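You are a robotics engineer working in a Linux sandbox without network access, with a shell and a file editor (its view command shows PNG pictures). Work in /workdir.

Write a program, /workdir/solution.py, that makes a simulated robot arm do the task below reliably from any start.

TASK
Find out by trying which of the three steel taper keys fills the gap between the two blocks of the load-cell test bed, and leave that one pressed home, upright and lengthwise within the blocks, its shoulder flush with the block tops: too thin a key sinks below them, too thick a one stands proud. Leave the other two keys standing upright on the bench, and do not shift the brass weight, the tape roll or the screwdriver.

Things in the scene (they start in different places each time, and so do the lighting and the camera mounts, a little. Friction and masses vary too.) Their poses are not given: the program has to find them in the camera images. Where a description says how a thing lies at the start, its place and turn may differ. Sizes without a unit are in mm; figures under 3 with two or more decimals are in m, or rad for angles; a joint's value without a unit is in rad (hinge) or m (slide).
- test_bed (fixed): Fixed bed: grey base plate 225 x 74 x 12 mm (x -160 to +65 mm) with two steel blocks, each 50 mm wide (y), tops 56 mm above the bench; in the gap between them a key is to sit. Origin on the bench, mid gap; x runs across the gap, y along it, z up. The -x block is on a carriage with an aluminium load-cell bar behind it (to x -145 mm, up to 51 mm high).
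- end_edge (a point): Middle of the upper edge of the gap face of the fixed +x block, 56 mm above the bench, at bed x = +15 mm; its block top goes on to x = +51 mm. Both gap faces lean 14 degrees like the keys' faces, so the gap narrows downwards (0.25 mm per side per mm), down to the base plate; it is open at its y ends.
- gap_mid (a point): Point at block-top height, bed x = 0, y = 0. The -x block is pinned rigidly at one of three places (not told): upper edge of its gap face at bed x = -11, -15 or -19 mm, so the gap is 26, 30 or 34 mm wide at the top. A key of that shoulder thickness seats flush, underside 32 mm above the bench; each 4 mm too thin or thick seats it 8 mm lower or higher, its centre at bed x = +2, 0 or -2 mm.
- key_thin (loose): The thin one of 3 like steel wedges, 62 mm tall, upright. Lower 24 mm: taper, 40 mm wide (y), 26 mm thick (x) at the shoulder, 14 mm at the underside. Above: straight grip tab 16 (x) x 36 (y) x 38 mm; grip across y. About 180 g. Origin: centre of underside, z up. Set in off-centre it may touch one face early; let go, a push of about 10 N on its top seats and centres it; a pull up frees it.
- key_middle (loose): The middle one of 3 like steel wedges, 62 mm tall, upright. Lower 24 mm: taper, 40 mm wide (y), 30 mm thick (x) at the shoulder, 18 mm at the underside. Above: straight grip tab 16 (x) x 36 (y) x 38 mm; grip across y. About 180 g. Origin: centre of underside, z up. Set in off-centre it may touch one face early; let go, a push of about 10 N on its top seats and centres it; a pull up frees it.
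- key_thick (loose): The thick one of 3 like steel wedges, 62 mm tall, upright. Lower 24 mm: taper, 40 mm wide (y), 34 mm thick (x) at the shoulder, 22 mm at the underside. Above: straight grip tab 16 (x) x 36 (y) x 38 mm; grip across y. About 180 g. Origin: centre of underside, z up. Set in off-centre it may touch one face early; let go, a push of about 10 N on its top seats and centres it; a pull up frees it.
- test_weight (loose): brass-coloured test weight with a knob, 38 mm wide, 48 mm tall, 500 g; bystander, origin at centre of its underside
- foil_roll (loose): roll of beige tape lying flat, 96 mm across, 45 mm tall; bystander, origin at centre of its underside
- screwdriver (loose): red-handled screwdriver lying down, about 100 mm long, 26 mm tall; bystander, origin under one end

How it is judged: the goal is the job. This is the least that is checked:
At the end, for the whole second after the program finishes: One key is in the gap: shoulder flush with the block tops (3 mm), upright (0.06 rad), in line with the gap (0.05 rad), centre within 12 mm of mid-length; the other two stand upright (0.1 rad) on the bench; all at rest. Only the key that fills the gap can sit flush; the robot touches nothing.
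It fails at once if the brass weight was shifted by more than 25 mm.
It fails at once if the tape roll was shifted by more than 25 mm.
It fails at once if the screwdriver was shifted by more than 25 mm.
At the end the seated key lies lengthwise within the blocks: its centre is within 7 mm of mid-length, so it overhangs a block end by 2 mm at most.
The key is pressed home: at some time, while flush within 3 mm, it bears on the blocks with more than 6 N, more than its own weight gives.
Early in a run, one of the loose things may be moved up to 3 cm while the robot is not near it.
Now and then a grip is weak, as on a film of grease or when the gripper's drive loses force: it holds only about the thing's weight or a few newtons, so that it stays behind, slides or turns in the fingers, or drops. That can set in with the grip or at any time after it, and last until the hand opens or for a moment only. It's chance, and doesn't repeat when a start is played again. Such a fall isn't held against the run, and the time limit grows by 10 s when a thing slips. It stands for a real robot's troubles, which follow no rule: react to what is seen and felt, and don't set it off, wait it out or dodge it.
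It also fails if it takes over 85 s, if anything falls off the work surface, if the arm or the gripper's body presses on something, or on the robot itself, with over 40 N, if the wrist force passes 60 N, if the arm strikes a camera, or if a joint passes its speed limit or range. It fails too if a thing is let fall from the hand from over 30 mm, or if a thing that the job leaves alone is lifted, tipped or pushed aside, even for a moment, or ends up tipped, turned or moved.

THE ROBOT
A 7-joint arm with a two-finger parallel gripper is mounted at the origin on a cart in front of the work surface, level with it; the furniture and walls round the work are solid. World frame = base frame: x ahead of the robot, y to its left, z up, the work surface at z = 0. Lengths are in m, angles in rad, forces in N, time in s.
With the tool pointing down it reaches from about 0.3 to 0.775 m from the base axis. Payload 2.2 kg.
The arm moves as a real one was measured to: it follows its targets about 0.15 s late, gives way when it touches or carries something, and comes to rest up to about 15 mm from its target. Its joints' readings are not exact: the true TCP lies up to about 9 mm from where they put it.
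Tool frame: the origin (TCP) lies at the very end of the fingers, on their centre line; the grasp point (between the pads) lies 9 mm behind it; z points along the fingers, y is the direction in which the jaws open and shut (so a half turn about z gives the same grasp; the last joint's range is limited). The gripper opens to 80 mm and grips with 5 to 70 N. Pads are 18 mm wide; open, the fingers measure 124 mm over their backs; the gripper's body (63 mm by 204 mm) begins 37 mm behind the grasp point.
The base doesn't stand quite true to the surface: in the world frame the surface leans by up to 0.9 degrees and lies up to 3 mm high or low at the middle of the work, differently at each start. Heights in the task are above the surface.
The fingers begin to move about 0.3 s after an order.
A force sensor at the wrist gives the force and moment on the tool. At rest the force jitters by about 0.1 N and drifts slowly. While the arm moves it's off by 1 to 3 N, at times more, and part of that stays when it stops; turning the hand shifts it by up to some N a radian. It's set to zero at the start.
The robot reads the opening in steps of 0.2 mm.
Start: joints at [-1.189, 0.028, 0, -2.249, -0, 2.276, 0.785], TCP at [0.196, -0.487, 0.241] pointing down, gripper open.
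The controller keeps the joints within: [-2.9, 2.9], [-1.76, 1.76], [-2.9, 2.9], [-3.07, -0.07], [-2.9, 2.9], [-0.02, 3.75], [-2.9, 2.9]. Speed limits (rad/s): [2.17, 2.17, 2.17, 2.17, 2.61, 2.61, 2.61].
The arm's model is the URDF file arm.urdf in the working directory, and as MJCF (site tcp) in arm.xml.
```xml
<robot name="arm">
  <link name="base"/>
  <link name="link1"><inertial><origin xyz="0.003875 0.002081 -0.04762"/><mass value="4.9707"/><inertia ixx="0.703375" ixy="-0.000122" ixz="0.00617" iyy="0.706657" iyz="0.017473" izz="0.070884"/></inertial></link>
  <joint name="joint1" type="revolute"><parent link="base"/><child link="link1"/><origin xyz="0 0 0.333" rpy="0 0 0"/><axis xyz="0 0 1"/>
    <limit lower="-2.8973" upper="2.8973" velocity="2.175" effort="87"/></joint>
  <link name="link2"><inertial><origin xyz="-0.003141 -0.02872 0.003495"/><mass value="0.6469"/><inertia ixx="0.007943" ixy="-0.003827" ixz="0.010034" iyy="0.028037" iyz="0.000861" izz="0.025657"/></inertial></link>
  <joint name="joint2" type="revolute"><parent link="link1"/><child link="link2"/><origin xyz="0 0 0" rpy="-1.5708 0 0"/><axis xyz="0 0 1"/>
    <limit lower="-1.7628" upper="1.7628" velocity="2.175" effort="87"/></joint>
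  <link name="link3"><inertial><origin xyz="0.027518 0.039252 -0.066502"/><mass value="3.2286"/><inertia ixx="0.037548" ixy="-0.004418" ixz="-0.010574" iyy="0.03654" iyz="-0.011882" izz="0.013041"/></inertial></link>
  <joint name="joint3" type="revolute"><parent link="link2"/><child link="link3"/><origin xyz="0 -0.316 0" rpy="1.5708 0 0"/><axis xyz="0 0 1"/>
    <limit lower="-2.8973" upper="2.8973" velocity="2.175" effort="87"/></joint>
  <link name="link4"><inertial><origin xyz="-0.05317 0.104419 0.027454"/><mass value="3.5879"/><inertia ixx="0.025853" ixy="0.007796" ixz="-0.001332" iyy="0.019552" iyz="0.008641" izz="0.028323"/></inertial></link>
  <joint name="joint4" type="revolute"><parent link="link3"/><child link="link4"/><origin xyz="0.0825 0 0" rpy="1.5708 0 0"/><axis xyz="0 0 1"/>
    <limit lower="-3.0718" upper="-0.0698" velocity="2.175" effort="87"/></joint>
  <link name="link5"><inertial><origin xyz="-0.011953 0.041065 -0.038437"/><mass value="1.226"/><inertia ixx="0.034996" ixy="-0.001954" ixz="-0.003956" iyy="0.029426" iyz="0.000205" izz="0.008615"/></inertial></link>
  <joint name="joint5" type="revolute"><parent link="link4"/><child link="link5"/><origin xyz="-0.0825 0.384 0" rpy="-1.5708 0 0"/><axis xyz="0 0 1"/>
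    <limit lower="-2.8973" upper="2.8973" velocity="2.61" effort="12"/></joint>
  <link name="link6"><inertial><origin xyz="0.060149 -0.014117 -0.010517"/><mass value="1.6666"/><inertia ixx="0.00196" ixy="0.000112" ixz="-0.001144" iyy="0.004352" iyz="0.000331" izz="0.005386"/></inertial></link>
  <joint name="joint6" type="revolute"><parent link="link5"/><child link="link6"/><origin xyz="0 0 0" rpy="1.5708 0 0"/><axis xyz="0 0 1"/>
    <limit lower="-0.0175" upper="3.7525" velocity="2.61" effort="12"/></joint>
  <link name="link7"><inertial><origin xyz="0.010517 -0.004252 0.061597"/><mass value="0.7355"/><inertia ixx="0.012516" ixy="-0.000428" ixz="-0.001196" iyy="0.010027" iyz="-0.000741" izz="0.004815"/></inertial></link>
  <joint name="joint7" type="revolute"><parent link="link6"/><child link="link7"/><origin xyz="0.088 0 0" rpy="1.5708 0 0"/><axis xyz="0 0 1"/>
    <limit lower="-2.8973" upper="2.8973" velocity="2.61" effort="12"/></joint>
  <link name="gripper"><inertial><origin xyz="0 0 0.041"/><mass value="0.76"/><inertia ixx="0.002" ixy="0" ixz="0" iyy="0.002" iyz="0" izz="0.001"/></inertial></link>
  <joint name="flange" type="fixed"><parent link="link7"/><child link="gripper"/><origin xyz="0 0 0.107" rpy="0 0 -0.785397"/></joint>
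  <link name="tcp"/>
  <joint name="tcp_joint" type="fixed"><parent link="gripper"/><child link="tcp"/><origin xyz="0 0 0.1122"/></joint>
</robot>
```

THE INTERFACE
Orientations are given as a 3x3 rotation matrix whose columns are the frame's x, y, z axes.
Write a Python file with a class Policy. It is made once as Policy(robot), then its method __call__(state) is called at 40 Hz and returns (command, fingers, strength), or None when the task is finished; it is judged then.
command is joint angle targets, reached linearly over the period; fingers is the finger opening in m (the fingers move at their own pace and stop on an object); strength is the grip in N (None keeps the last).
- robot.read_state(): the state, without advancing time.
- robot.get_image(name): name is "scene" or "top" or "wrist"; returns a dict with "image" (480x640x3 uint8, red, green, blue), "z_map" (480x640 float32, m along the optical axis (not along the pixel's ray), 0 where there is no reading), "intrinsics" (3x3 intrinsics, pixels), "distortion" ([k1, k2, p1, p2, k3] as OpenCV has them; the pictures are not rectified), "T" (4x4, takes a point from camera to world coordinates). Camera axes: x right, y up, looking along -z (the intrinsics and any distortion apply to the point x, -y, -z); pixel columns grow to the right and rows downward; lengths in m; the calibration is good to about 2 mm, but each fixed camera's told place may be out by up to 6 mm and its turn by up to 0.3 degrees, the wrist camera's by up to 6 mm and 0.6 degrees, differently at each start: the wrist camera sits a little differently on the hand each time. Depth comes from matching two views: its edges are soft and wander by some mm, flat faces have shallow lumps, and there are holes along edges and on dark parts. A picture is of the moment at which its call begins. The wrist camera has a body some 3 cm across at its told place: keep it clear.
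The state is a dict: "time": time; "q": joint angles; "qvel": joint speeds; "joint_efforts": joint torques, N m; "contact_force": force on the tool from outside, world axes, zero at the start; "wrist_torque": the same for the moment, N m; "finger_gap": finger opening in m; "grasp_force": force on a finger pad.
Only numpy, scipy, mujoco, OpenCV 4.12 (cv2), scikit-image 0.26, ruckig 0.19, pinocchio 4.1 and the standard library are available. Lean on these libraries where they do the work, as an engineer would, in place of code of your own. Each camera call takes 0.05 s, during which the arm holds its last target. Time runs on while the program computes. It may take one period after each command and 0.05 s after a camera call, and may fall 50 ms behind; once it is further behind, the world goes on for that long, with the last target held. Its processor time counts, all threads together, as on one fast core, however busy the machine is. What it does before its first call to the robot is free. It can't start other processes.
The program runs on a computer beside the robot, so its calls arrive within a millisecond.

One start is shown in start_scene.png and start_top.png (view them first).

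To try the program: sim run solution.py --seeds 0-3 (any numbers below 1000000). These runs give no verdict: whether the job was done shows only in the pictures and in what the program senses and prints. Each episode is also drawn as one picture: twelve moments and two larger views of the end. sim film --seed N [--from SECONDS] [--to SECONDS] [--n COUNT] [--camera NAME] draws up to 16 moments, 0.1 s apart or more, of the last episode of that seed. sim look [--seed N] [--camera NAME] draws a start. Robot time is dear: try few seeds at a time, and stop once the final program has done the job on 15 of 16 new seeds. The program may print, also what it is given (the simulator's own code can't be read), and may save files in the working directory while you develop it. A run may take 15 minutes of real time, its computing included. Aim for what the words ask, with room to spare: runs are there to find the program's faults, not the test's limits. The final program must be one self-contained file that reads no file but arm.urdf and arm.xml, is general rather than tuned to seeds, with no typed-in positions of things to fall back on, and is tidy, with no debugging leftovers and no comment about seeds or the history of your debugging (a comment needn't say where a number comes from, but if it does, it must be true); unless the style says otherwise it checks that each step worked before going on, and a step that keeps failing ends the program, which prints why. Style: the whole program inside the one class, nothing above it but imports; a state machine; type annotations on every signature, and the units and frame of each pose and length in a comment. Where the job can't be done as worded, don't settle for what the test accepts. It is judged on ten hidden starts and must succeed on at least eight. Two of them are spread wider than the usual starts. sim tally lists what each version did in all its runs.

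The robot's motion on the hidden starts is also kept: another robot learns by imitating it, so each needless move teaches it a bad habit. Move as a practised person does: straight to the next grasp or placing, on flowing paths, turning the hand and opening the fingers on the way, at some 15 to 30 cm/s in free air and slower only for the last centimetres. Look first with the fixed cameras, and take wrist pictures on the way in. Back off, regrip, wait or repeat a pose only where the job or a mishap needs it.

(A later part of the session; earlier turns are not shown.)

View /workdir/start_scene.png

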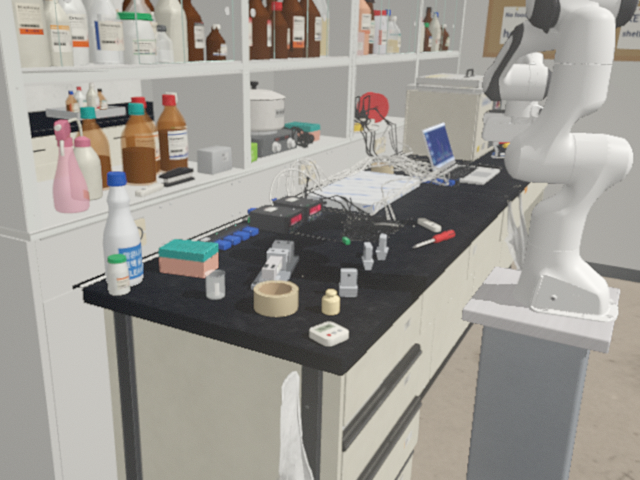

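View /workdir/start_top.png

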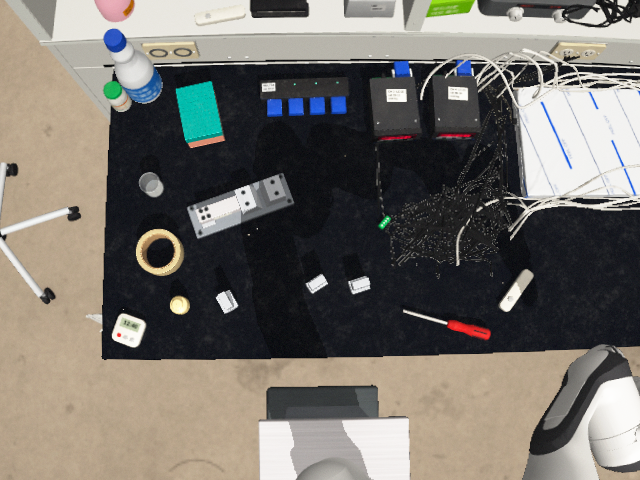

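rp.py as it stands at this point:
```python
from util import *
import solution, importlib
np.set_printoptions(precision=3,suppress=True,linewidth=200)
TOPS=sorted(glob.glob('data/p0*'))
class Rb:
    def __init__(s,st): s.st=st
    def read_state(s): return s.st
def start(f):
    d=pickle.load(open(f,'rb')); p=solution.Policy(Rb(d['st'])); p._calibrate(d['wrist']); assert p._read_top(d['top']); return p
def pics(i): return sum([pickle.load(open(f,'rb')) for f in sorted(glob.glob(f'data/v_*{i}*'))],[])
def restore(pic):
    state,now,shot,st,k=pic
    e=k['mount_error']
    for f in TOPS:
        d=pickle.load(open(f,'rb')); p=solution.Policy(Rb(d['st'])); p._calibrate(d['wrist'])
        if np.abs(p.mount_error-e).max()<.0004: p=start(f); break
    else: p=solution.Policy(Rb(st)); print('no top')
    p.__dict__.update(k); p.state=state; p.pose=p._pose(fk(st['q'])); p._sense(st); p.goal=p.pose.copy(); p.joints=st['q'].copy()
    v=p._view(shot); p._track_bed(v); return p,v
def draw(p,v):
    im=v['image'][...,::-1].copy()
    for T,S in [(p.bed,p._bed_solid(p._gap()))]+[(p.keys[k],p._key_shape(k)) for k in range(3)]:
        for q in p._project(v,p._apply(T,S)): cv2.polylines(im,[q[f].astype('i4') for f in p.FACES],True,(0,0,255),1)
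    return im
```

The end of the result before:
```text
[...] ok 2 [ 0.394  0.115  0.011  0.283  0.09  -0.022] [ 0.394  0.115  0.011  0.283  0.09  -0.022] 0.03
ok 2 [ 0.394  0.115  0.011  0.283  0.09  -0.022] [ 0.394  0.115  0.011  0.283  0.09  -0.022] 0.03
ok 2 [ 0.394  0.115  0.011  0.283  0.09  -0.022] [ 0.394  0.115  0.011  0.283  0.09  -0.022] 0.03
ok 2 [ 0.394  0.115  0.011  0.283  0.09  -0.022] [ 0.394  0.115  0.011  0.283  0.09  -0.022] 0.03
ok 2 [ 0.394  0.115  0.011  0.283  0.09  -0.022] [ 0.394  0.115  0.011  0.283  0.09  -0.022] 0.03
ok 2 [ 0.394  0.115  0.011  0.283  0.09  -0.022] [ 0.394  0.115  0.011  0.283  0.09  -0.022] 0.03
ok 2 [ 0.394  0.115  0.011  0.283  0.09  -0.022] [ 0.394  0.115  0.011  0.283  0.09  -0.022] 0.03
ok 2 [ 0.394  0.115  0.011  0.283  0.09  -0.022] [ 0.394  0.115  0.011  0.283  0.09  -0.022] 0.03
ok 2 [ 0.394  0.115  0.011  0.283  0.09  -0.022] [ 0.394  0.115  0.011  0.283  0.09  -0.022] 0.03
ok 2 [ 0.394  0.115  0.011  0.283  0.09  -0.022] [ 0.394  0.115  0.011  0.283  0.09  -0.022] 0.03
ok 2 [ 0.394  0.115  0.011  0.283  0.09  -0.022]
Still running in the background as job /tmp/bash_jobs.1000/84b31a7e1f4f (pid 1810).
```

```bash
cd /workdir; kill -- -$(cat /tmp/bash_jobs.1000/84b31a7e1f4f/pid); head -24 /tmp/bash_jobs.1000/84b31a7e1f4f/stdout; : > /tmp/bash_jobs.1000/84b31a7e1f4f/stdout
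cat > b.py <<'E'
from rp import *
P=pics('4019662991'); k=[a for a in P if a[0]=='search'][0]; p,v=restore(k); p._recount(v); ob=p._obstacles(); fr=p.keys[p.key]
for q in range(4):
  for lean in np.arange(-6,7)*.19:
    p.grasp=p._grasp_frame(q,lean); t=fr@p.grasp; tilt=np.arccos(-t[2,2])
    if tilt<.95 and abs(t[2,1])<.6:
        pose=p._grasp_pose(); T=p._tool(pose); tr=p._trace(p.joints,[p.goal,p._above(pose),pose])
        print(q,lean,pose,p._room(T,.046,ob),p._room(T,.046,p.clutter),tr is not None and (tr[-1],p._find_spot(tr[-1],pose,ob)))
d=p._distance(p._planes(p._hand_solid(.046)),p._local(T,ob)); print(ob[np.argsort(d)[:5]], fr[:3,3])
d=p._distance(p._planes(p._hand_solid(.046)),p._local(T,p.clutter)); print(p.clutter[np.argsort(d)[:5]])
E
timeout 100 python b.py
```

```text
ok 2 [0.561 0.153 0.042 0.21  0.    0.   ] [ 0.679 -0.098  0.074  1.284  0.     0.   ] 0.01
ok 0 [ 0.572  0.03   0.042 -1.577  0.     0.   ] [ 0.488 -0.028  0.074 -1.507  0.     0.   ] 0.01
ok 0 [ 0.45  -0.154  0.042 -2.11   0.     0.   ] [ 0.656  0.021  0.074 -1.257  0.     0.   ] 0.01
ok 0 [ 0.449  0.072  0.042 -0.433  0.     0.   ] [0.635 0.173 0.074 1.417 0.    0.   ] 0.01
ok 2 [0.422 0.076 0.042 0.714 0.    0.   ] [0.677 0.096 0.074 1.488 0.    0.   ] 0.01
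ok 1 [ 0.479  0.17   0.042 -0.093  0.     0.   ] [0.646 0.085 0.074 1.272 0.    0.   ] 0.01
ok 1 [0.55  0.014 0.042 0.632 0.    0.   ] [0.641 0.026 0.074 1.38  0.    0.   ] 0.01
ok 0 [ 0.341  0.257  0.042 -0.964  0.     0.   ] [ 0.573  0.009  0.074 -1.819  0.     0.   ] 0.01
ok 0 [ 0.487 -0.083  0.042 -1.851  0.     0.   ] [ 0.677  0.033  0.074 -1.377  0.     0.   ] 0.01
ok 0 [0.437 0.127 0.042 0.89  0.    0.   ] [0.701 0.006 0.074 1.772 0.    0.   ] 0.01
ok 2 [0.46  0.046 0.042 1.303 0.    0.   ] [0.672 0.089 0.074 1.243 0.    0.   ] 0.01
ok 0 [0.539 0.102 0.042 0.214 0.    0.   ] [0.67  0.181 0.074 1.342 0.    0.   ] 0.01
ok 2 [ 0.473  0.232  0.042 -0.674  0.     0.   ] [ 0.611  0.084  0.074 -1.312  0.     0.   ] 0.01
ok 2 [0.377 0.268 0.042 0.46  0.    0.   ] [0.659 0.033 0.074 1.407 0.    0.   ] 0.01
ok 1 [ 0.526  0.092  0.042 -0.237  0.     0.   ] [0.709 0.088 0.074 1.251 0.    0.   ] 0.01
3963244884
ok 2 [ 0.548 -0.016  0.016  0.415 -0.05  -0.03 ] [ 0.415  0.116  0.011  0.274 -0.1   -0.023] 0.04
ok 2 [ 0.414  0.116  0.011  0.27   0.09  -0.022] [ 0.394  0.115  0.011  0.283  0.09  -0.022] 0.03
ok 2 [ 0.394  0.115  0.011  0.283  0.09  -0.022] [ 0.394  0.115  0.011  0.283  0.09  -0.022] 0.04
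ok 2 [ 0.394  0.115  0.011  0.283  0.09  -0.022] [ 0.394  0.115  0.011  0.283  0.09  -0.022] 0.03
ok 2 [ 0.394  0.115  0.011  0.283  0.09  -0.022] [ 0.394  0.115  0.011  0.283  0.09  -0.022] 0.03
ok 2 [ 0.394  0.115  0.011  0.283  0.09  -0.022] [ 0.394  0.115  0.011  0.283  0.09  -0.022] 0.04
ok 2 [ 0.394  0.115  0.011  0.283  0.09  -0.022] [ 0.394  0.115  0.011  0.283  0.09  -0.022] 0.03
ok 2 [ 0.394  0.115  0.011  0.283  0.09  -0.022] [ 0.394  0.115  0.011  0.283  0.09  -0.022] 0.04
0 0.95 [ 0.451  0.043  0.009  0.054 -0.781 -0.034] 0.015566881992315228 0.02 False
0 1.1400000000000001 [ 0.45   0.043  0.008  0.046 -0.591 -0.029] 0.02 0.02 False
2 -1.1400000000000001 [0.45  0.043 0.008 3.187 0.591 0.029] 0.02 0.02 False
2 -0.95 [0.451 0.043 0.009 3.195 0.781 0.034] 0.015566881992315262 0.02 False
[[ 0.391 -0.027  0.006]
 [ 0.389 -0.029  0.006]
 [ 0.414 -0.093  0.006]
 [ 0.431 -0.067  0.007]
 [ 0.384 -0.102  0.006]] [0.49  0.044 0.017]
[[ 0.473 -0.134  0.025]
 [ 0.475 -0.134  0.024]
 [ 0.478 -0.137  0.02 ]
 [ 0.48  -0.141  0.022]
 [ 0.486 -0.148  0.02 ]]
```

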